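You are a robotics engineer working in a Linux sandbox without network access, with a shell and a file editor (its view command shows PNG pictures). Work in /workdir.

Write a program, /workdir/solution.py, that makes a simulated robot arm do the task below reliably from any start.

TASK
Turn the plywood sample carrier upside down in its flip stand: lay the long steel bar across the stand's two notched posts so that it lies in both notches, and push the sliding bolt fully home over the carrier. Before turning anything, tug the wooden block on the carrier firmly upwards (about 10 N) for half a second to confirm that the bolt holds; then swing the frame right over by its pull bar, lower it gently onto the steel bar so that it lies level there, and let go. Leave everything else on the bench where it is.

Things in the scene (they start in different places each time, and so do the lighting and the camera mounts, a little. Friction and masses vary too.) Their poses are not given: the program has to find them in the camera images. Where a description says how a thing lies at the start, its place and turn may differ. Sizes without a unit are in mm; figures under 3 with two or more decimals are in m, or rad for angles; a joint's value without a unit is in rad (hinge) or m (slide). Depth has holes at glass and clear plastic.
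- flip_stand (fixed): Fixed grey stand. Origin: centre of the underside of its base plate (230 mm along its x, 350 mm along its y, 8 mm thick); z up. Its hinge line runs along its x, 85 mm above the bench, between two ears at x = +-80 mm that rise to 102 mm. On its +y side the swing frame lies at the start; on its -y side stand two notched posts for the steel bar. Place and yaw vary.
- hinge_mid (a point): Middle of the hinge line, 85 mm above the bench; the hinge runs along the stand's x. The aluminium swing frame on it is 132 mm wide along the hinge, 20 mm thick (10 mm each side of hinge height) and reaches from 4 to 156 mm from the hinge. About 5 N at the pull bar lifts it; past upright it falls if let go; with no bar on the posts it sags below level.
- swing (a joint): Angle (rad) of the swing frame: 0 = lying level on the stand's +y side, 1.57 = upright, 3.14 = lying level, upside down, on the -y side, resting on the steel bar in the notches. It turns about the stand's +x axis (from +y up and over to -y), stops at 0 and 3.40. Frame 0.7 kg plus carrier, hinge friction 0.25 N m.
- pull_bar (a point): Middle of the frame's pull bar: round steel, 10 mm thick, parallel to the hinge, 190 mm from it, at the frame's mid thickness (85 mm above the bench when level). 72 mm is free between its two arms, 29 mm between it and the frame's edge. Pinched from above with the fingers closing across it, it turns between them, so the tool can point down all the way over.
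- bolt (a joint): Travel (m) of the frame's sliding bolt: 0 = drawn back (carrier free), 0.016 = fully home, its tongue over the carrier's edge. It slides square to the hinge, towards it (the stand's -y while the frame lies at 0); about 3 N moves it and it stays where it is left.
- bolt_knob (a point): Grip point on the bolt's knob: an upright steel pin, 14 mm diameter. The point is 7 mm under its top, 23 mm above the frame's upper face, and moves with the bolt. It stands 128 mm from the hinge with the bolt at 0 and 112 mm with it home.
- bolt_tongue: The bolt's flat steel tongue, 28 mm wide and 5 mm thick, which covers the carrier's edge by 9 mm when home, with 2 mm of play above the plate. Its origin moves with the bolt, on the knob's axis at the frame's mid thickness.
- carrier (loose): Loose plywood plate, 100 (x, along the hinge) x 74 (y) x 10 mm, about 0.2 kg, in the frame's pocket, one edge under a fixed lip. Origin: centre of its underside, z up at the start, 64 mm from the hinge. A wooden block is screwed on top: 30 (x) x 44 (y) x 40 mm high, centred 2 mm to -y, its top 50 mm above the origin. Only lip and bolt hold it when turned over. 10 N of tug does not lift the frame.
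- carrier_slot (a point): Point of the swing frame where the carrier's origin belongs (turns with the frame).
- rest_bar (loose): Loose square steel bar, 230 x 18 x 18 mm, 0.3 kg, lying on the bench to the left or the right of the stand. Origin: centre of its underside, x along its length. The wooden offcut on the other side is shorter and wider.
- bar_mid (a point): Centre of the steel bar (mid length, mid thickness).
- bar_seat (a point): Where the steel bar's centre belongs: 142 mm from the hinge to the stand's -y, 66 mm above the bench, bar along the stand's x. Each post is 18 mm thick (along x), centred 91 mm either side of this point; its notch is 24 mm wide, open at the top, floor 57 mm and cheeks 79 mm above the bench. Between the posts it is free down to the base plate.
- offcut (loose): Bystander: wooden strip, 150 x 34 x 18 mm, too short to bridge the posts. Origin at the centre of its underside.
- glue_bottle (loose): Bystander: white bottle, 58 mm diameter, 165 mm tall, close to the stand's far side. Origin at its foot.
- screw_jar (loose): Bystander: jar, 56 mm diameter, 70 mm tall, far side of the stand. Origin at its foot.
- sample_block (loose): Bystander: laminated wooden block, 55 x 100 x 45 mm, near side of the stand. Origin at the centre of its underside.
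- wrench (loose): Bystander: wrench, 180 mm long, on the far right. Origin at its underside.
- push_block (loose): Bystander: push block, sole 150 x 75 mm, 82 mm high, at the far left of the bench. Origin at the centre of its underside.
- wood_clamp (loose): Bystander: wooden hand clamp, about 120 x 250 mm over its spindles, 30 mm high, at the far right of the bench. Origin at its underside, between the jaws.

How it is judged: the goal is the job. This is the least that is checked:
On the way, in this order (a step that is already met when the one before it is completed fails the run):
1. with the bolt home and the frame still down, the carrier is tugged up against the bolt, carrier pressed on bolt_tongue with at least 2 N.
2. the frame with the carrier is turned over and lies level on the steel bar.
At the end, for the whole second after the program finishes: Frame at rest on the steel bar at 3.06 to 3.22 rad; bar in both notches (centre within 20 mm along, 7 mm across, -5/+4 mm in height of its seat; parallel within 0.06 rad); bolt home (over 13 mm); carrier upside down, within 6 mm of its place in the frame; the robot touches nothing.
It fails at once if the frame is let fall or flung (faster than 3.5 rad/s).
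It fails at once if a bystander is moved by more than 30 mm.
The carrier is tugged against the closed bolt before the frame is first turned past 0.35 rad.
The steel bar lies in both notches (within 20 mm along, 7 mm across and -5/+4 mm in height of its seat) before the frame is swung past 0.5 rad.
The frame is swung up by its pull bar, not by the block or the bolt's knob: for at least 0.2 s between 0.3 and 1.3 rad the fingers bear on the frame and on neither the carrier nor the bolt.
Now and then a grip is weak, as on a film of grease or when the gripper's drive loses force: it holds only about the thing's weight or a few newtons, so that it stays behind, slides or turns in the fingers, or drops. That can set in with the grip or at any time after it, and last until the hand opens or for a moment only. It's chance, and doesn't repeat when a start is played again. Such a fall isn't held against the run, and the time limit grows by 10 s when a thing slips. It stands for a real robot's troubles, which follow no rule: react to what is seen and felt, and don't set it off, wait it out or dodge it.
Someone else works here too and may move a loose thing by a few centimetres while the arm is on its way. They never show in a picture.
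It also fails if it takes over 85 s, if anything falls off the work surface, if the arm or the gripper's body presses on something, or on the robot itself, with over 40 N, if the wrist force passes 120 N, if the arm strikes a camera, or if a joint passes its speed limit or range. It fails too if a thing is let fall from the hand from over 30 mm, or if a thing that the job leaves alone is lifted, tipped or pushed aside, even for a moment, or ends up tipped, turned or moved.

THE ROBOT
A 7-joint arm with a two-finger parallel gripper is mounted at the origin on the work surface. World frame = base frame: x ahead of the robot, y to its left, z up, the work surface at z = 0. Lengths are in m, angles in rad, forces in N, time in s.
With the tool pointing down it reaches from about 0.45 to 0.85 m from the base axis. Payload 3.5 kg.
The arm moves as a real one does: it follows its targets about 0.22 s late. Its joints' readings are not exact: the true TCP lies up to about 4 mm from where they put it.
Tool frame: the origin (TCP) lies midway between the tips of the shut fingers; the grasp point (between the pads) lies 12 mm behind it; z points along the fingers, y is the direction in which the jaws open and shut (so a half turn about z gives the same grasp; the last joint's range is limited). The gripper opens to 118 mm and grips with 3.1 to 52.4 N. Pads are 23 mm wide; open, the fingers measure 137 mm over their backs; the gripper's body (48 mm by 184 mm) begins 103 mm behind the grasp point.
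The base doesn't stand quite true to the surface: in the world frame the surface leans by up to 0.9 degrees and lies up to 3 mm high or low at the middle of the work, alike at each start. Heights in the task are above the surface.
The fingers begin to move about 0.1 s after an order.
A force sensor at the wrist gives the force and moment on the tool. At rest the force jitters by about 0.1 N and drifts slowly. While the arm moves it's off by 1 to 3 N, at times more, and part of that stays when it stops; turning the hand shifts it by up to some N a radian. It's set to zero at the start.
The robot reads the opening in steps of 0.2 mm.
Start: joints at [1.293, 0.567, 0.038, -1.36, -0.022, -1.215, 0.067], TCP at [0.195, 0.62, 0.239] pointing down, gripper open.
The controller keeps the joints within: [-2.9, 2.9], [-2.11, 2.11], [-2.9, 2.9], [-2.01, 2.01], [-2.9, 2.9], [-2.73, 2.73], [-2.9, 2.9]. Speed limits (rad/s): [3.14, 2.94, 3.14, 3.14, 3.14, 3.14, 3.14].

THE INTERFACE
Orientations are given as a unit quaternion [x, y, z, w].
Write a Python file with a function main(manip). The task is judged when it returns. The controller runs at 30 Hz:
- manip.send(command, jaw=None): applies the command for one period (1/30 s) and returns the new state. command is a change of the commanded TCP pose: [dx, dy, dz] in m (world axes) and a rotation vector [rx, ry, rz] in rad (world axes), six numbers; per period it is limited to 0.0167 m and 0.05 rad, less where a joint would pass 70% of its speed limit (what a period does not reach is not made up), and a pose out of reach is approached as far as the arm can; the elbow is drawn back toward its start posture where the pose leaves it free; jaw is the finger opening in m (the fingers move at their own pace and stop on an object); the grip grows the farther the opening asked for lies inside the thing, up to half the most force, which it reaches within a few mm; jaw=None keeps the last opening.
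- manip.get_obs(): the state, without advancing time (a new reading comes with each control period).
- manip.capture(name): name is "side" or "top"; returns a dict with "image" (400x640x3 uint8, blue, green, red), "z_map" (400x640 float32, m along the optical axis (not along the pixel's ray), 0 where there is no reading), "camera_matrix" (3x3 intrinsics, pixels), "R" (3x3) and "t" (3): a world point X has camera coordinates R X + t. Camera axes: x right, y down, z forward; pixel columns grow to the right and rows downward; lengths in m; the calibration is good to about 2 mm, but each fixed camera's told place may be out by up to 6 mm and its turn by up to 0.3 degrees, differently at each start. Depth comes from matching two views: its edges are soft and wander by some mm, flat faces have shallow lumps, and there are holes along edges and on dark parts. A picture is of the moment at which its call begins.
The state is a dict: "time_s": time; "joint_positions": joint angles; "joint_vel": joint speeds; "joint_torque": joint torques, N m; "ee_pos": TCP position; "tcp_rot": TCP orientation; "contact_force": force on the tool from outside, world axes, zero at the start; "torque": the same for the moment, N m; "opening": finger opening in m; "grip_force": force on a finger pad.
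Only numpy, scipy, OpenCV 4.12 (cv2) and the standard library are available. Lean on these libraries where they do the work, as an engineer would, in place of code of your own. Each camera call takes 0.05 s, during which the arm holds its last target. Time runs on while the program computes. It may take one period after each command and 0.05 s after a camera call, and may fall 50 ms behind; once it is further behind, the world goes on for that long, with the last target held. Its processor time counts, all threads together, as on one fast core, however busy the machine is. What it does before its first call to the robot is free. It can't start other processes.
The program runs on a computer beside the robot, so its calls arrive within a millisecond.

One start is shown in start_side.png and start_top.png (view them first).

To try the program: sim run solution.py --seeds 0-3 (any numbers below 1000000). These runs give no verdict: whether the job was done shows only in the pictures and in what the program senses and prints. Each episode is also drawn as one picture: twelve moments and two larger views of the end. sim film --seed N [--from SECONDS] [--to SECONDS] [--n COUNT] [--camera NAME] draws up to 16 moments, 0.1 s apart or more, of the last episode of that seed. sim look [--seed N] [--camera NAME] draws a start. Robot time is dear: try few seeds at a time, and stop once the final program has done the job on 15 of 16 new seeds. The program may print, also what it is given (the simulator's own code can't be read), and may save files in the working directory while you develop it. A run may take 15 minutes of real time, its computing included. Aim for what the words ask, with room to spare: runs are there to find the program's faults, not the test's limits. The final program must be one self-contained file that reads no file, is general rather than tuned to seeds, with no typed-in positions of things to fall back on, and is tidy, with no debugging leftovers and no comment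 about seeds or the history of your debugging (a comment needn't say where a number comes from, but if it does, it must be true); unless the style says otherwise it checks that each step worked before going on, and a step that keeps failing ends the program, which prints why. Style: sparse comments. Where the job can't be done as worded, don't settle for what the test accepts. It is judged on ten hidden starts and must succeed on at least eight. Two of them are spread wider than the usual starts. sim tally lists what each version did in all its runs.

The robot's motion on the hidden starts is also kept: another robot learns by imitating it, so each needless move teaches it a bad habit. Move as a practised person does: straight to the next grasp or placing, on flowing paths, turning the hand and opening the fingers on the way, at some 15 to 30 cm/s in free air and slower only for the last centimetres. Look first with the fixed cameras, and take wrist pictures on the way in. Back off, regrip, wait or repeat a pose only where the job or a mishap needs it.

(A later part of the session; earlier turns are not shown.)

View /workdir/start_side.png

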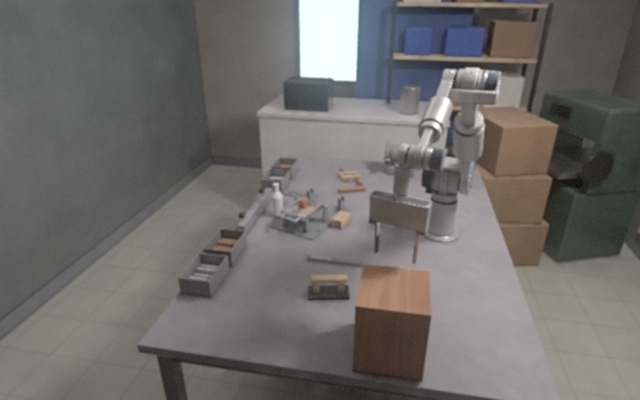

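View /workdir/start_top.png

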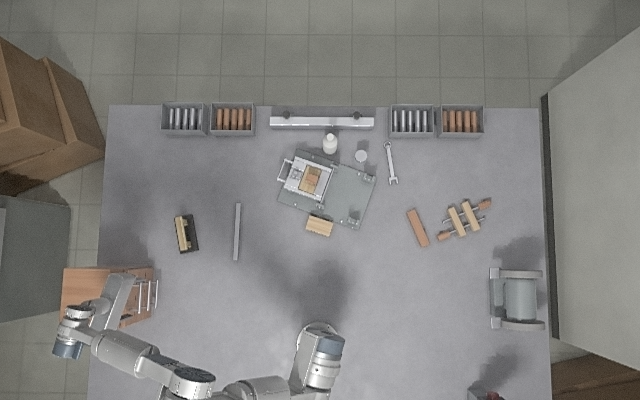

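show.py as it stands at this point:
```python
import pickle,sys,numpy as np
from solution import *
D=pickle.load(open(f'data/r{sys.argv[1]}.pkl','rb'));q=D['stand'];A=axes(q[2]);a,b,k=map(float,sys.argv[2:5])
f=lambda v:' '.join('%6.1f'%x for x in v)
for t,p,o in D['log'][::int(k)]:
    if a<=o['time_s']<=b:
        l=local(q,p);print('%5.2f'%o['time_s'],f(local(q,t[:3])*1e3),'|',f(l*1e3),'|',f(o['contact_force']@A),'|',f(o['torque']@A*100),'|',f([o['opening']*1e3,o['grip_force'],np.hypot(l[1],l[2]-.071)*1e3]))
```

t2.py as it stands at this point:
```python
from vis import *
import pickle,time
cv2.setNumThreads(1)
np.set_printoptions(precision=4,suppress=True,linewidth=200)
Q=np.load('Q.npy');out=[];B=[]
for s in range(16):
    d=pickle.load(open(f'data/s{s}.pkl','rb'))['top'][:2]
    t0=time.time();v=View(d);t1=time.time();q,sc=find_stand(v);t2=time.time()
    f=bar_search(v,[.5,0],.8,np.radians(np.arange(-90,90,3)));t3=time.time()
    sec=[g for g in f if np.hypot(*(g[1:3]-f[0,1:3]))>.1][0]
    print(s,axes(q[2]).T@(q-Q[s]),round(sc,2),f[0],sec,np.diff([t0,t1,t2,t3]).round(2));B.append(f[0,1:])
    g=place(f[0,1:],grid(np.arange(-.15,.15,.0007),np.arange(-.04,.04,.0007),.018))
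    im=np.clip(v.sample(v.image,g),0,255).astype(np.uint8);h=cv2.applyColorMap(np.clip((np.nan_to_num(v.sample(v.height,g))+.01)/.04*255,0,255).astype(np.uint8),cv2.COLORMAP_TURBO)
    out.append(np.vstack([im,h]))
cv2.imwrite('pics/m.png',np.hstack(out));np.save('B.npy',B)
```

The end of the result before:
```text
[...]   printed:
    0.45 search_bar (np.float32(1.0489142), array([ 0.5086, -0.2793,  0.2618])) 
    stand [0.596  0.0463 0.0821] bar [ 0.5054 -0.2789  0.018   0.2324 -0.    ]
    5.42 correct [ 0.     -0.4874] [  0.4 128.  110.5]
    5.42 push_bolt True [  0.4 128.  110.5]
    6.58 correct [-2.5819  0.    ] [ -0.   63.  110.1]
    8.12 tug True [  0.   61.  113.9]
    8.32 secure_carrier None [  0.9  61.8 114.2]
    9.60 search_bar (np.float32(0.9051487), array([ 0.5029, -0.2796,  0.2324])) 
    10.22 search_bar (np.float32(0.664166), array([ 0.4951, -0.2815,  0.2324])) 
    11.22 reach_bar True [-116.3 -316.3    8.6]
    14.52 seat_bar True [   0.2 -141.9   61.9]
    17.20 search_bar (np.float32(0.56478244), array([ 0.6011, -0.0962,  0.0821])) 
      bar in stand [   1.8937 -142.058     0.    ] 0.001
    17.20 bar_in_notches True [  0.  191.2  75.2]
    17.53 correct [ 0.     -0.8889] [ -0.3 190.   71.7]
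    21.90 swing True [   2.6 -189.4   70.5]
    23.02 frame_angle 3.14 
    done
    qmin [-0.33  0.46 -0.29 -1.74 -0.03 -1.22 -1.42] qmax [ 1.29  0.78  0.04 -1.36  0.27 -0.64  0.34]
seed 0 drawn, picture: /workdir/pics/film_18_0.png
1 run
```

```bash
cd /workdir; python3 show.py 0 3.8 8.6 2; echo; python3 show.py 0 10.6 12 3; echo; python3 show.py 0 13.3 15.2 2; echo;  python3 show.py 0 17.2 22.6 2
cat > shots.py <<'E'
import pickle,sys,numpy as np,cv2
R=[]
for s in sys.argv[1:]:
    D=pickle.load(open(f'data/r{s}.pkl','rb'))
    for t,n,c in D['shots'][1:]:
        if n=='top':
            a=cv2.resize(c['image'][115:295,180:480],None,fx=2,fy=2,interpolation=cv2.INTER_CUBIC);cv2.putText(a,f'{s} {t:.1f}',(5,20),0,.7,(0,255,255),2);R.append(a)
while len(R)%3:R.append(R[0]*0)
cv2.imwrite('pics/m.png',np.vstack([np.hstack(R[i:i+3]) for i in range(0,len(R),3)]))
E
python3 shots.py 0
```

View /workdir/pics/m.png

```text
 3.82    2.6  143.5  110.0 |    2.3  149.1  108.4 |   -3.0    0.2   -0.1 |    0.8   12.5   -0.3 |    5.0    0.0  153.7
 3.88    2.6  142.1  110.0 |    2.2  147.1  108.2 |   -3.3    0.2   -0.2 |    1.5   12.6    1.1 |    5.0    0.0  151.8
 3.95    2.6  140.8  110.0 |    2.1  145.5  108.1 |   -3.6    0.7   -0.4 |    2.5   13.1    0.7 |    5.0    0.0  150.2
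 4.02    2.6  139.5  110.0 |    2.3  144.1  108.6 |   -3.8    1.0    0.0 |    2.5   12.9    0.7 |    5.0    0.0  148.9
 4.08    2.6  138.1  110.0 |    2.4  142.7  109.2 |   -3.5    0.3   -0.1 |    3.3   12.7   -0.5 |    5.0    0.0  147.8
 4.15    2.6  136.8  110.0 |    2.6  141.6  109.6 |   -3.6    2.8   -2.4 |   56.8   13.8   -0.5 |    5.0    1.2  146.8
 4.22    2.6  135.5  110.0 |    2.6  141.0  109.7 |   -3.0    3.0   -2.6 |   60.8    5.5   -0.1 |    5.0    1.3  146.2
 4.28    2.6  134.1  110.0 |    2.5  139.9  109.7 |   -3.0    3.0   -2.9 |   59.8    4.6   -0.2 |    5.0    1.3  145.2
 4.35    2.6  132.8  110.0 |    2.5  138.2  109.9 |   -3.5    2.7   -3.5 |   60.1    9.6    0.8 |    5.0    1.3  143.6
 4.42    2.6  131.5  110.0 |    2.5  136.3  110.0 |   -4.1    3.2   -3.1 |   59.4   13.5   -0.6 |    5.0    1.3  141.8
 4.48    2.6  130.1  110.0 |    2.6  134.9  110.1 |   -3.6    3.2   -3.1 |   60.4   13.2   -1.0 |    5.0    1.3  140.4
 4.55    2.6  128.8  110.0 |    2.5  133.4  110.1 |   -3.3    3.2   -3.0 |   59.9   15.6   -1.1 |    5.0    1.3  139.0
 4.62    2.6  127.5  110.0 |    2.6  132.0  110.2 |   -3.9    2.8   -2.9 |   59.4   17.2   -0.2 |    5.0    1.3  137.7
 4.68    2.6  126.1  110.0 |    2.6  130.6  110.2 |   -4.2    2.5   -2.6 |   60.1   18.8   -0.8 |    5.0    1.3  136.4
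 4.75    2.6  124.8  110.0 |    2.6  129.9  110.2 |   -4.5    7.0   -1.9 |  150.1   31.6   -4.2 |    5.0    3.4  135.7
 4.82    2.6  131.9  110.2 |    2.6  129.8  110.2 |   -4.8   10.3   -2.5 |  217.1   37.8   -4.6 |    5.0    4.9  135.6
 4.88    2.6  131.9  110.2 |    2.6  129.8  110.3 |   -4.6   10.5   -3.2 |  222.2   34.3   -4.9 |    5.0    5.0  135.6
 4.95    2.6  131.9  110.2 |    2.6  129.7  110.3 |   -4.5   10.7   -3.2 |  225.7   33.4   -4.8 |    5.0    5.1  135.6
 5.02    2.6  131.9  110.2 |    2.6  129.8  110.3 |   -4.5   10.5   -3.2 |  224.5   31.2   -4.2 |    5.0    5.1  135.6
 5.08    2.6  131.9  110.2 |    2.6  129.8  110.3 |   -4.2   10.1   -3.3 |  219.2   26.4   -4.7 |    5.0    4.9  135.6
 5.15    2.6  131.9  110.2 |    2.6  129.9  110.3 |   -3.7    7.1   -4.0 |  150.0    9.1   -1.7 |    5.0    3.3  135.7
 5.22    2.6  131.9  110.2 |    2.6  129.9  110.3 |   -3.2    6.4   -3.9 |  137.5    4.5   -1.4 |    5.0    3.0  135.7
 5.28    2.6  131.9  110.2 |    2.6  129.9  110.3 |   -3.0    7.9   -4.9 |  171.6    1.2   -1.7 |    5.0    3.8  135.7
 5.35    2.6  131.9  110.2 |    3.0  129.8  110.5 |    1.6    6.6   -0.3 |  129.5  -92.2    2.9 |    7.7    2.6  135.7
 5.42    2.6  131.9  110.2 |    3.0  128.9  110.5 |   -4.9    0.5   -0.5 |   -0.1   24.9    0.2 |   19.3    0.0  134.8
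 5.48    2.6  131.2  110.2 |    3.2  127.6  110.6 |   -3.9   -0.2   -0.2 |   -1.1   15.9    0.8 |   33.9    0.0  133.6
 5.55    2.6  127.5  110.2 |    3.2  127.6  110.7 |   -3.5    0.2    0.1 |    1.1   13.3    0.6 |   49.1    0.0  133.6
 5.62    2.6  119.2  110.2 |    3.1  128.0  110.7 |   -3.7    0.7   -0.0 |    2.8   13.5    0.8 |   57.3    0.0  134.0
 5.68    2.6  107.9  110.1 |    3.1  128.0  110.6 |   -3.4    0.6    0.1 |    2.1   12.5    0.5 |   59.3    0.0  134.0
 5.75    2.6   95.9  110.1 |    3.4  126.4  110.6 |   -3.6    1.0    0.2 |    9.2   14.2    1.0 |   59.9    0.0  132.5
 5.82    2.6   83.9  110.1 |    3.9  120.4  110.6 |   -3.2    1.0    0.2 |   10.2   10.8    0.2 |   60.0    0.0  126.7
 5.88    2.6   73.2  110.0 |    3.0  110.0  110.3 |   -3.5   -0.1    0.8 |    5.9   12.3    2.2 |   60.0    0.0  116.8
 5.95    2.6   66.0  110.0 |    2.1   97.6  110.4 |   -2.6    0.2    0.5 |    1.8   14.7   -0.1 |   60.0    0.0  105.3
 6.02    2.6   63.3  110.0 |    2.6   85.8  110.6 |   -3.5    0.3    0.2 |   -0.4   13.3    0.8 |   60.0    0.0   94.4
 6.08    2.6   62.9  110.0 |    2.8   76.1  110.7 |   -3.4    0.5   -0.5 |   -2.0   12.0    0.3 |   60.0    0.0   85.9
 6.15    2.6   62.9  110.0 |    2.8   69.7  110.7 |   -3.6   -0.1    0.2 |   -2.6   11.2    0.6 |   60.0    0.0   80.2
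 6.22    2.6   62.9  110.0 |    2.8   66.0  110.6 |   -3.5   -0.8    0.1 |   -2.5   11.8    0.8 |   60.0    0.0   77.0
 6.28    2.6   62.9  110.0 |    2.8   64.5  110.4 |   -3.9    0.2   -0.3 |   -0.4   12.3    1.1 |   60.0    0.0   75.6
 6.35    2.6   62.9  110.0 |    2.7   63.9  110.3 |   -3.4    0.5   -0.0 |    2.2   10.9    0.4 |   57.3    0.0   75.1
 6.42    2.6   62.9  110.0 |    2.7   63.9  110.3 |   -3.5    0.5   -0.3 |    2.6   12.2    0.7 |   45.7    0.0   75.0
 6.48    2.6   62.9  110.0 |    0.8   64.0  110.0 |  -31.7    1.8   20.6 |   43.1  589.9  -10.8 |   31.3   12.1   74.9
 6.55    2.6   62.9  110.0 |    0.0   63.9  110.1 |   -9.1    2.3    0.1 |   47.8  153.3   -2.7 |   29.9   26.2   74.9
 6.62    0.0   63.9  110.1 |    0.0   63.9  110.1 |   -8.9    2.7    0.2 |   49.1  154.4   -6.3 |   29.9   26.2   74.9
 6.68    0.0   63.9  112.3 |    0.0   63.8  110.1 |   -7.5    2.9    2.6 |   55.3  131.6   -4.5 |   29.9   26.2   74.8
 6.75    0.0   63.9  112.5 |   -0.1   63.6  110.2 |   -6.2    1.4   -2.4 |   23.3   89.4    2.6 |   29.9   26.2   74.7
 6.82    0.0   63.9  113.0 |   -0.1   62.9  110.8 |   -5.7    0.7   -3.3 |   12.1   70.1    8.1 |   29.9   26.2   74.4
 6.88    0.0   63.9  113.9 |   -0.2   62.8  111.5 |   -6.5    3.6   -3.9 |   77.0   95.5   10.9 |   29.9   26.2   74.7
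 6.95    0.0   63.9  114.7 |   -0.1   62.8  112.0 |   -4.5    2.5  -12.1 |   60.5   72.4   12.0 |   29.9   26.2   75.0
 7.02    0.0   63.9  114.8 |   -0.1   62.7  112.1 |   -0.9    1.7  -19.4 |   44.3    2.9   11.7 |   29.9   26.2   75.0
 7.08    0.0   63.9  114.7 |   -0.1   62.7  112.2 |   -0.6    1.9  -21.0 |   55.5    8.5    4.9 |   29.9   26.2   75.0
 7.15    0.0   63.9  114.8 |   -0.1   62.5  112.6 |    0.7    0.9  -22.9 |   41.2  -18.0    6.4 |   29.9   26.2   75.1
 7.22    0.0   63.9  114.9 |   -0.0   62.3  113.0 |    0.4   -0.8  -23.3 |    9.1  -25.1    4.2 |   29.9   26.2   75.2
 7.28    0.0   63.9  115.0 |   -0.0   62.2  113.3 |    0.5   -2.6  -25.7 |  -26.8  -27.6    3.6 |   29.9   26.2   75.2
 7.35    0.0   63.9  115.0 |    0.0   62.0  113.6 |   -0.0   -4.3  -26.4 |  -62.5  -18.4    2.1 |   29.9   26.2   75.3
 7.42    0.0   63.9  114.9 |    0.0   62.0  113.8 |   -1.0   -4.7  -27.0 |  -67.6   -5.9    2.9 |   29.9   26.2   75.3
 7.48    0.0   63.9  114.7 |    0.0   61.9  113.8 |   -0.7   -4.8  -27.0 |  -70.5   -7.8    2.0 |   29.9   26.2   75.3
 7.55    0.0   63.9  111.9 |    0.1   61.9  113.9 |   -0.5   -4.8  -27.0 |  -68.1  -12.8    2.7 |   29.9   26.2   75.3
 7.62    0.0   63.9  110.1 |    0.0   61.9  113.9 |   -0.3   -4.7  -27.2 |  -66.2  -16.9    2.0 |   29.9   26.2   75.3
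 7.68    0.0   63.9  110.1 |    0.0   61.9  113.9 |   -0.2   -4.6  -27.3 |  -62.5  -19.3    1.6 |   29.9   26.2   75.3
 7.75    0.0   63.9  110.1 |    0.0   61.9  113.9 |   -0.3   -4.3  -26.6 |  -61.9  -20.7    1.8 |   29.9   26.2   75.3
 7.82    0.0   63.9  110.1 |    0.0   61.9  113.9 |    0.1   -4.2  -26.7 |  -61.6  -25.8    2.4 |   29.9   26.2   75.3
 7.88    0.0   63.9  110.1 |    0.0   61.9  113.9 |   -1.5   -4.5  -26.0 |  -59.9    8.7    0.5 |   29.9   26.2   75.3
 7.95    0.0   63.9  110.1 |    0.0   61.9  113.9 |   -1.0   -4.4  -26.7 |  -61.4    1.1    0.0 |   29.9   26.2   75.3
 8.02    0.0   63.9  110.1 |    0.0   61.9  113.9 |   -2.2   -4.7  -26.5 |  -64.5   26.3    0.1 |   29.9   26.2   75.3
 8.08    0.0   63.9  110.1 |    0.0   61.9  113.9 |   -1.7   -4.7  -27.2 |  -66.4   18.8   -1.3 |   29.9   26.2   75.3
 8.15    0.0   63.9  110.1 |    0.0   61.9  113.9 |   -1.9   -4.5  -26.6 |  -66.4   14.5    1.1 |   29.9   26.2   75.3
 8.22    0.0   63.9  110.1 |    0.0   61.9  113.9 |   -1.7   -4.6  -26.8 |  -65.1   11.3    0.5 |   29.9   26.2   75.3
 8.28    0.0   63.9  110.1 |    0.7   62.5  114.2 |   -3.9    0.4   -1.6 |    2.7   19.2   -0.0 |   37.8    0.0   75.9
 8.35    0.0   63.9  110.2 |    1.0   63.1  114.3 |   -3.8   -0.1    0.8 |    1.1   13.6    1.3 |   51.1    0.0   76.5
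 8.42    0.0   63.9  111.5 |    1.1   63.5  114.2 |   -3.6    0.2    0.3 |    1.5   12.5    1.5 |   57.8    0.0   76.8
 8.48    0.0   63.9  116.6 |    1.0   63.7  113.9 |   -3.6    0.2   -0.0 |    1.9   14.0    0.5 |   56.6    0.0   76.8
 8.55   -0.0   63.8  126.9 |    0.9   63.8  113.7 |   -3.6    0.3   -0.3 |    1.5   13.8    0.8 |   56.1    0.0   76.8

10.68 -117.0 -315.8   24.9 | -117.9 -315.8   52.0 |    6.4   -6.9    1.2 |  -23.2  -17.3   -6.4 |   55.9    0.0  316.3
10.78 -117.0 -315.8   18.4 | -114.4 -317.3   39.1 |    5.7   -7.1    0.1 |  -22.7  -25.0   -7.1 |   55.9    0.0  318.9
10.88 -117.0 -315.8   12.5 | -114.8 -316.2   28.5 |    6.0   -6.3    0.2 |  -19.4  -20.8   -6.3 |   55.9    0.0  319.0
10.98 -117.0 -315.8    7.7 | -115.2 -315.3   20.6 |    6.4   -6.4   -0.1 |  -20.5  -19.8   -6.7 |   55.9    0.0  319.3
11.08 -117.0 -315.8    5.4 | -115.6 -315.3   14.5 |    6.0   -6.6   -0.7 |  -21.1  -19.3   -6.5 |   55.9    0.0  320.4
11.18 -117.0 -315.8    5.0 | -116.1 -315.4    9.8 |    5.8   -5.9   -0.6 |  -21.2  -19.9   -5.8 |   55.9    0.0  321.3
11.28 -117.0 -315.8    5.0 | -116.5 -315.5    7.1 |    5.7   -6.2   -0.2 |  -20.1  -19.3   -6.5 |   55.9    0.0  321.9
11.38 -117.0 -315.8    5.0 | -116.6 -315.6    6.1 |    5.8   -6.2   -0.1 |  -19.7  -20.3   -6.1 |   48.2    0.0  322.2
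11.48 -117.0 -315.8    5.0 | -116.8 -315.6    5.2 |    6.0   -6.0   -0.4 |  -20.3  -19.8   -6.3 |   27.2    0.0  322.3
11.58 -117.0 -315.8    5.0 | -117.0 -315.4    4.8 |    3.2    0.4   26.8 |  123.5   35.8   -9.9 |   17.8   26.2  322.3
11.68 -117.0 -315.8    5.5 | -116.9 -315.7    4.8 |    1.6    0.9   32.0 |  134.3   67.5   -9.9 |   17.8   26.2  322.6
11.78 -117.0 -315.8   11.5 | -116.9 -315.7    4.8 |    4.9   -2.1   25.8 |   67.2    1.7  -11.4 |   17.8   26.2  322.6
11.88 -116.9 -315.7   28.8 | -117.2 -315.6    5.1 |    5.6   -5.9   -4.2 |  -13.5  -18.2   -7.2 |   17.8   26.2  322.4
11.98 -114.6 -312.3   51.2 | -118.0 -315.2   11.0 |    6.7   -6.8   -4.7 |  -24.3  -22.7   -6.3 |   17.8   26.2  320.9

13.32    0.0 -141.1   85.7 |   -0.9 -143.0   97.8 |    6.4   -8.0   -3.4 |  -26.3  -20.3   -7.8 |   17.8   26.2  145.5
13.38    0.0 -141.1   83.0 |    1.5 -141.6   94.4 |    6.5   -7.4   -3.7 |  -25.1  -20.3   -8.1 |   17.8   26.2  143.6
13.45    0.0 -141.1   80.4 |    2.9 -140.2   91.3 |    6.5   -6.8   -2.3 |  -24.3  -25.4   -8.1 |   17.8   26.2  141.6
13.52    0.0 -141.1   77.7 |    2.5 -139.0   87.9 |    6.1   -6.3   -3.0 |  -18.5  -20.4   -8.4 |   17.8   26.2  140.0
13.58    0.0 -141.1   75.1 |    1.9 -138.8   84.7 |    6.4   -7.4   -3.2 |  -23.6  -21.5   -7.6 |   17.8   26.2  139.5
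13.65    0.0 -141.1   72.6 |    1.4 -139.3   81.7 |    6.1   -7.6   -3.5 |  -25.6  -20.6   -7.9 |   17.8   26.2  139.7
13.72    0.0 -141.1   70.6 |    1.1 -139.8   78.9 |    6.2   -7.1   -3.4 |  -24.9  -22.6   -7.5 |   17.8   26.2  140.0
13.78    0.0 -141.1   69.1 |    0.8 -140.2   76.2 |    6.5   -7.5   -2.8 |  -24.5  -21.9   -8.6 |   17.8   26.2  140.3
13.85    0.0 -141.1   67.9 |    0.5 -140.5   73.7 |    6.1   -7.3   -2.9 |  -24.1  -21.7   -7.6 |   17.8   26.2  140.5
13.92    0.0 -141.1   66.9 |    0.3 -140.7   71.7 |    5.9   -7.6   -3.2 |  -23.7  -20.7   -8.5 |   17.8   26.2  140.7
13.98    0.0 -141.1   65.9 |    0.3 -140.8   70.1 |    5.9   -7.3   -2.5 |  -24.0  -20.5   -7.8 |   17.8   26.2  140.8
14.05    0.0 -141.1   64.9 |    0.3 -140.9   68.7 |    6.2   -7.0   -3.2 |  -23.8  -20.3   -7.2 |   17.8   26.2  140.9
14.12    0.0 -141.1   63.9 |    0.2 -140.9   67.6 |    6.4   -7.4   -2.9 |  -23.7  -21.2   -6.9 |   17.8   26.2  141.0
14.18    0.0 -141.1   62.9 |    0.3 -141.0   66.5 |    6.3   -7.2   -2.9 |  -24.8  -21.4   -7.9 |   17.8   26.2  141.0
14.25    0.0 -141.1   61.9 |    0.2 -141.0   65.5 |    6.4   -7.4   -3.0 |  -23.6  -21.3   -8.3 |   17.8   26.2  141.1
14.32    0.0 -141.1   60.9 |    0.2 -140.9   64.4 |    6.2   -7.3   -2.9 |  -23.7  -21.1   -8.1 |   17.8   26.2  141.1
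14.38    0.0 -141.1   59.9 |    0.2 -140.9   63.4 |    6.4   -7.8   -3.1 |  -24.0  -21.6   -7.7 |   17.8   26.2  141.1
14.45    0.0 -141.1   58.9 |    0.2 -140.9   62.3 |    6.3   -7.5   -3.2 |  -24.7  -21.3   -7.8 |   17.8   26.2  141.2
14.52    0.2 -140.9   61.9 |    0.2 -141.0   61.9 |    1.3   -3.8   19.2 |   56.7   89.3   -7.6 |   17.8   26.2  141.3
14.58    0.2 -140.9   61.9 |    0.3 -141.1   61.9 |    0.2   -3.1   27.7 |   71.1  114.2   -8.4 |   17.8   26.2  141.4
14.65    0.2 -140.9   61.9 |    0.6 -141.2   61.2 |    6.5   -7.8   -2.6 |  -25.7  -23.5   -7.7 |   20.5    0.0  141.5
14.72    0.2 -140.9   61.9 |    0.5 -140.9   60.8 |    6.3   -7.5    0.3 |  -23.7  -20.3   -8.8 |   32.1    0.0  141.3
14.78    0.2 -140.9   62.4 |    0.3 -140.9   60.5 |    6.4   -7.4    0.4 |  -25.1  -22.1   -8.1 |   46.7    0.0  141.3
14.85    0.2 -140.6   65.1 |    0.2 -140.9   60.2 |    6.3   -7.5   -0.1 |  -24.9  -21.9   -7.7 |   53.7    0.0  141.3
14.92    0.2 -138.4   71.5 |    0.1 -140.9   60.0 |    6.4   -7.7   -0.5 |  -24.8  -21.2   -7.8 |   55.4    0.0  141.3
14.98    0.2 -132.3   80.9 |    0.7 -140.8   61.1 |    6.1   -7.5   -1.0 |  -27.0  -21.1   -7.9 |   55.9    0.0  141.2
15.05    0.2 -121.6   91.4 |    0.1 -140.2   64.9 |    6.1   -8.0   -0.1 |  -24.7  -21.8   -8.3 |   55.9    0.0  140.3
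15.12    0.2 -107.5  101.2 |   -1.3 -138.5   71.6 |    6.1   -8.3   -0.2 |  -33.1  -18.9   -7.6 |   55.9    0.0  138.5
15.18    0.2  -92.1  110.3 |   -1.7 -132.3   80.4 |    6.4   -7.8   -0.4 |  -33.8  -20.8   -7.2 |   55.9    0.0  132.6

17.23   -0.0  190.9   71.0 |   -0.2  192.5   73.1 |    6.4   -7.7   -0.0 |  -25.3  -21.4   -7.5 |   29.9    0.0  192.5
17.30   -0.0  190.9   71.0 |   -0.3  192.8   72.4 |    6.1   -7.5   -0.1 |  -24.6  -21.5   -7.2 |   29.9    0.0  192.8
17.37   -0.0  190.9   71.0 |   -0.3  193.1   72.1 |    6.4   -7.6   -0.1 |  -25.2  -21.7   -8.9 |   27.4    0.0  193.1
17.43   -0.0  190.9   71.0 |   -0.3  193.2   71.9 |    6.8   -7.9   -1.2 | -125.4  -28.6  -13.6 |   15.7    4.1  193.2
17.50   -0.0  190.9   71.0 |   -0.2  190.0   71.7 |   -1.0   -5.1   15.6 |   37.3  133.3  -18.7 |    9.6   26.2  190.0
17.57   -0.0  190.8   71.2 |   -0.2  190.0   71.7 |    0.2  -11.6   16.2 | -120.3  100.5  -19.9 |    9.6   26.2  190.0
17.63   -0.0  190.4   73.8 |   -0.2  190.0   71.7 |   -0.2  -10.6   16.7 |  -98.3  111.6  -17.9 |    9.6   26.2  190.0
17.70   -0.0  189.7   80.6 |   -0.2  190.0   71.7 |   -1.6  -11.8   20.2 | -121.9  137.7  -17.7 |    9.6   26.2  190.0
17.77    0.0  189.0   89.4 |   -0.3  190.0   71.7 |    1.7  -10.2   16.3 |  -88.5   66.9  -15.0 |    9.6   26.2  190.0
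17.83    0.0  187.7   99.6 |   -0.3  190.0   72.6 |   10.4   -9.2   -6.1 |  -67.1 -105.2  -12.9 |    9.6   26.2  190.0
17.90    0.0  185.5  111.1 |   -0.4  190.0   76.6 |   16.8   -6.2   -8.0 |   -3.1 -235.0  -10.8 |    9.6   26.2  190.0
17.97    0.0  182.2  124.1 |   -0.4  189.6   84.5 |   15.7   -5.1   -7.0 |   27.9 -211.7  -11.4 |    9.6   26.2  190.1
18.03    0.0  177.6  137.7 |   -0.4  188.7   94.4 |   14.2   -4.4   -6.6 |   63.4 -200.3  -10.2 |    9.6   26.2  190.2
18.10    0.0  172.0  151.2 |   -0.5  187.2  105.6 |   13.4   -3.2   -7.9 |   94.4 -183.3  -11.7 |    9.6   26.2  190.3
18.17   -0.0  165.3  164.3 |   -0.5  184.7  117.8 |   13.3   -2.2   -5.7 |  126.4 -170.4  -11.9 |    9.6   26.2  190.5
18.23   -0.0  157.6  176.7 |   -0.5  181.1  130.7 |   12.1   -1.1   -6.3 |  141.9 -154.9  -12.8 |    9.6   26.2  190.7
18.30    0.0  149.0  188.6 |   -0.5  176.7  143.7 |   12.7    1.3   -3.1 |  194.0 -135.5  -13.0 |    9.6   26.2  191.0
18.37   -0.0  139.5  199.7 |   -0.5  171.1  156.5 |   11.2    3.1   -0.7 |  223.7 -116.9  -13.1 |    9.6   26.2  191.3
18.43    0.0  129.1  210.1 |   -0.5  164.7  169.0 |    9.0    6.1    0.7 |  273.3  -92.0  -12.5 |    9.6   26.2  191.7
18.50   -0.0  118.0  219.6 |   -0.5  157.4  181.1 |    7.8    8.1    2.7 |  329.8  -61.7  -12.5 |    9.6   26.2  192.1
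18.57   -0.0  106.2  228.3 |   -0.4  149.3  192.6 |    6.1   12.0    7.6 |  393.7  -27.3  -13.4 |    9.6   26.2  192.5
18.63    0.0   93.8  236.0 |   -0.4  140.3  203.4 |    4.3   15.4   11.3 |  461.2   16.0  -12.8 |    9.6   26.2  193.0
18.70    0.0   80.7  242.7 |   -0.4  130.6  213.7 |    3.0   16.8   17.2 |  521.6   63.0  -14.1 |    9.6   26.2  193.4
18.77   -0.0   67.3  248.4 |   -0.4  120.2  223.1 |   -0.1   19.4   24.8 |  580.5  111.9  -12.8 |    9.6   26.2  193.9
18.83   -0.0   53.4  253.1 |   -0.3  109.2  231.7 |   -1.9   22.4   30.5 |  605.3  155.5  -14.1 |    9.6   26.2  194.3
18.90   -0.0   39.2  256.7 |   -0.2   97.5  239.3 |   -3.2   20.4   35.6 |  588.4  198.9  -18.8 |    9.6   26.2  194.5
18.97   -0.0   24.7  259.2 |   -0.1   84.8  245.8 |   -5.4   19.2   41.6 |  559.8  222.6  -24.9 |    9.6   26.3  194.3
19.03   -0.0   10.2  260.5 |   -0.0   71.5  251.3 |   -7.2   16.6   47.6 |  497.6  245.7  -26.4 |    9.6   26.3  193.9
19.10    0.0   -4.5  260.7 |    0.4   56.7  255.6 |   -6.5   11.8   48.8 |  396.4  232.6  -24.7 |    9.6   26.2  193.1
19.17    0.0  -19.1  259.8 |    0.9   40.2  258.6 |   -5.5    6.0   49.8 |  277.2  206.5  -25.2 |    9.6   26.2  191.9
19.23   -0.0  -33.6  257.8 |    1.2   23.1  260.4 |   -6.0    1.8   51.0 |  163.1  194.8  -25.1 |    9.6   26.2  190.8
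19.30   -0.0  -47.9  254.6 |    1.3    5.8  261.2 |   -5.3   -3.6   49.5 |   52.0  184.8  -25.8 |    9.6   26.3  190.3
19.37    0.0  -61.9  250.4 |    1.3  -10.9  260.8 |    6.7   -6.5   11.0 |   22.2  -30.8  -21.3 |    9.6   26.2  190.1
19.43   -0.0  -75.6  245.1 |    1.4  -25.5  259.2 |    4.7   -4.8    1.5 |   45.8    9.0  -20.0 |    9.6   26.2  189.9
19.50    0.0  -88.8  238.7 |    1.5  -39.9  256.2 |    4.7   -6.3    4.5 |    8.9   20.2  -23.1 |    9.6   26.2  189.4
19.57   -0.0 -101.4  231.4 |    1.5  -54.6  252.0 |    5.3   -7.0    1.9 |   19.4    9.5  -21.9 |    9.6   26.2  189.1
19.63    0.0 -113.5  223.1 |    1.6  -68.6  246.8 |    4.9   -5.5    1.2 |   19.1    1.8  -22.9 |    9.6   26.2  188.7
19.70   -0.0 -124.9  213.9 |    1.7  -81.9  240.6 |    5.4   -7.6    1.0 |    5.4    4.9  -21.7 |    9.6   26.2  188.3
19.77   -0.0 -135.5  203.8 |    1.8  -94.7  233.4 |    5.4   -7.9    1.7 |   -1.2    2.2  -21.8 |    9.6   26.2  188.0
19.83    0.0 -145.4  193.0 |    1.9 -106.9  225.3 |    4.7   -8.0    0.0 |   -3.3   -1.7  -21.1 |    9.6   26.2  187.7
19.90    0.0 -154.4  181.4 |    2.0 -118.6  216.2 |    3.8   -9.0    1.9 |  -22.3    3.4  -21.2 |    9.6   26.2  187.5
19.97   -0.0 -162.4  169.2 |    2.1 -130.0  205.8 |    6.5   -8.8    0.6 |   -3.2  -20.9  -17.8 |    9.6   26.2  187.3
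20.03    0.0 -169.2  157.0 |    2.1 -140.7  194.5 |    7.7   -7.5   -1.1 |   10.3  -50.9  -14.2 |    9.6   26.2  187.2
20.10   -0.0 -174.5  145.8 |    2.2 -150.3  182.8 |    9.8   -7.9   -2.0 |   23.6  -78.0  -13.0 |    9.6   26.2  187.3
20.17   -0.0 -178.5  135.9 |    2.2 -158.8  171.1 |   11.0   -6.0   -2.6 |   53.6 -111.1  -11.1 |    9.6   26.2  187.8
20.23    0.0 -181.4  127.2 |    2.3 -165.9  159.6 |   11.7   -3.0   -4.7 |   98.4 -147.2   -9.7 |    9.6   26.2  188.1
20.30    0.0 -183.6  119.7 |    2.3 -171.6  148.8 |   13.8   -1.3   -4.2 |  120.2 -168.6   -8.4 |    9.6   26.2  188.4
20.37    0.0 -185.2  113.2 |    2.4 -175.9  139.0 |   13.2   -3.3   -3.3 |  102.8 -167.1   -9.0 |    9.6   26.2  188.6
20.43   -0.0 -186.4  107.6 |    2.4 -179.2  130.3 |   13.6   -2.1   -3.3 |  104.6 -170.9   -8.7 |    9.6   26.2  188.7
20.50   -0.0 -187.3  102.8 |    2.4 -181.7  122.6 |   13.1   -2.8   -3.4 |  103.8 -169.8  -10.4 |    9.6   26.2  188.9
20.57    0.0 -188.0   98.6 |    2.5 -183.6  115.9 |   13.8   -2.6   -3.0 |  101.7 -170.3   -8.3 |    9.6   26.2  189.0
20.63   -0.0 -188.5   95.1 |    2.5 -185.0  110.1 |   13.7   -3.4   -3.2 |   97.8 -169.7   -9.5 |    9.6   26.2  189.1
20.70    0.0 -188.8   92.0 |    2.5 -186.0  105.0 |   14.0   -3.0   -3.1 |   92.8 -167.4   -9.3 |    9.6   26.2  189.1
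20.77   -0.0 -189.1   89.4 |    2.5 -186.8  100.7 |   12.9   -3.1   -2.5 |   88.5 -166.7   -7.6 |    9.6   26.2  189.2
20.83   -0.0 -189.3   87.2 |    2.6 -187.4   97.0 |   13.2   -3.7   -1.8 |   80.5 -164.7   -8.0 |    9.6   26.2  189.2
20.90    0.0 -189.5   85.3 |    2.6 -187.8   93.8 |   13.2   -4.0   -2.6 |   75.7 -162.7   -6.7 |    9.6   26.2  189.2
20.97   -0.0 -189.6   83.6 |    2.6 -188.2   91.1 |   13.5   -4.6   -2.3 |   69.7 -161.9   -6.4 |    9.6   26.2  189.2
21.03   -0.0 -189.7   82.1 |    2.6 -188.4   88.7 |   13.0   -4.4   -1.9 |   62.2 -159.8   -5.8 |    9.6   26.2  189.2
21.10    0.0 -189.7   80.8 |    2.6 -188.6   86.7 |   13.4   -4.8   -1.5 |   57.0 -158.9   -6.8 |    9.6   26.2  189.3
21.17   -0.0 -189.8   79.4 |    2.6 -188.8   84.9 |   13.3   -5.2   -1.4 |   50.6 -157.3   -6.5 |    9.6   26.2  189.3
21.23    0.0 -189.9   78.1 |    2.6 -188.9   83.3 |   13.5   -5.6   -1.4 |   44.0 -156.0   -5.8 |    9.6   26.2  189.3
21.30   -0.0 -189.9   76.8 |    2.6 -189.0   81.8 |   12.9   -4.0   -1.8 |   59.2 -157.9   -5.3 |    9.6   26.2  189.3
21.37   -0.0 -189.9   75.4 |    2.6 -189.1   80.5 |   12.8   -5.0   -1.2 |   50.9 -155.0   -5.6 |    9.6   26.2  189.3
21.43   -0.0 -190.0   74.1 |    2.6 -189.1   79.1 |   13.0   -4.8   -1.5 |   51.1 -155.7   -7.5 |    9.6   26.2  189.3
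21.50    0.0 -190.0   72.8 |    2.6 -189.2   77.7 |   12.9   -4.9   -1.8 |   50.6 -155.7   -8.0 |    9.6   26.2  189.3
21.57   -0.0 -190.0   71.4 |    2.6 -189.2   76.4 |   13.2   -4.7   -1.9 |   50.8 -155.3   -8.7 |    9.6   26.2  189.3
21.63   -0.0 -190.0   70.1 |    2.6 -189.3   75.1 |   13.1   -5.0   -1.8 |   49.2 -155.1   -8.4 |    9.6   26.2  189.4
21.70    0.0 -190.0   68.8 |    2.6 -189.3   73.7 |   12.8   -5.2   -1.6 |   49.5 -155.9   -8.7 |    9.6   26.2  189.4
21.77   -0.0 -190.0   67.4 |    2.6 -189.4   72.4 |   13.3   -4.5   -1.2 |   50.6 -155.9  -10.2 |    9.6   26.2  189.4
21.83   -0.0 -189.9   66.1 |    2.6 -189.4   71.1 |   13.5   -4.8   -1.3 |   49.9 -154.9   -9.1 |    9.6   26.2  189.4
21.90    2.6 -189.4   70.6 |    2.6 -189.4   70.5 |    8.3   -0.6   25.3 |  134.5  -71.5   -7.5 |    9.6   26.2  189.4
21.97    2.6 -189.4   70.6 |    2.6 -189.4   70.5 |    7.2   -0.9   24.8 |  129.1  -44.6   -7.1 |    9.6   26.2  189.4
22.03    2.6 -189.4   70.6 |    2.2 -189.6   70.0 |    4.8   -6.8   -1.6 |  -20.2   -6.7   -8.0 |   12.1    0.0  189.6
22.10    2.6 -189.4   70.6 |    1.9 -190.4   69.7 |    6.6   -7.6    0.8 |  -25.3  -23.0   -8.3 |   23.3    0.0  190.5
22.17    2.6 -189.4   70.9 |    1.8 -190.6   69.4 |    6.8   -7.5    0.2 |  -26.4  -24.1   -7.8 |   28.4    0.0  190.6
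22.23    2.6 -189.4   73.1 |    1.1 -189.9   69.3 |    6.1   -7.3    0.2 |  -24.0  -20.6   -8.3 |   29.6    0.0  189.9
22.30    2.6 -189.4   78.8 |    0.6 -189.3   69.2 |    6.6   -7.0   -0.1 |  -25.1  -21.5   -8.1 |   29.9    0.0  189.3
22.37    2.6 -189.4   88.3 |   -0.5 -188.7   69.2 |    6.0   -6.5   -0.3 |  -23.4  -17.7   -8.1 |   29.9    0.0  188.8
22.43    2.6 -189.4  100.6 |   -1.2 -188.4   70.8 |    6.4   -6.8   -1.0 |  -23.7  -20.7   -8.0 |   29.9    0.0  188.4
22.50    2.6 -189.4  112.9 |   -0.7 -188.5   76.9 |    6.0   -7.4   -0.8 |  -24.7  -20.9   -8.0 |   29.9    0.0  188.6
22.57    2.6 -189.4  122.5 |    0.4 -188.7   86.9 |    5.9   -7.2    0.1 |  -26.1  -22.5   -8.0 |   29.9    0.0  189.4
```

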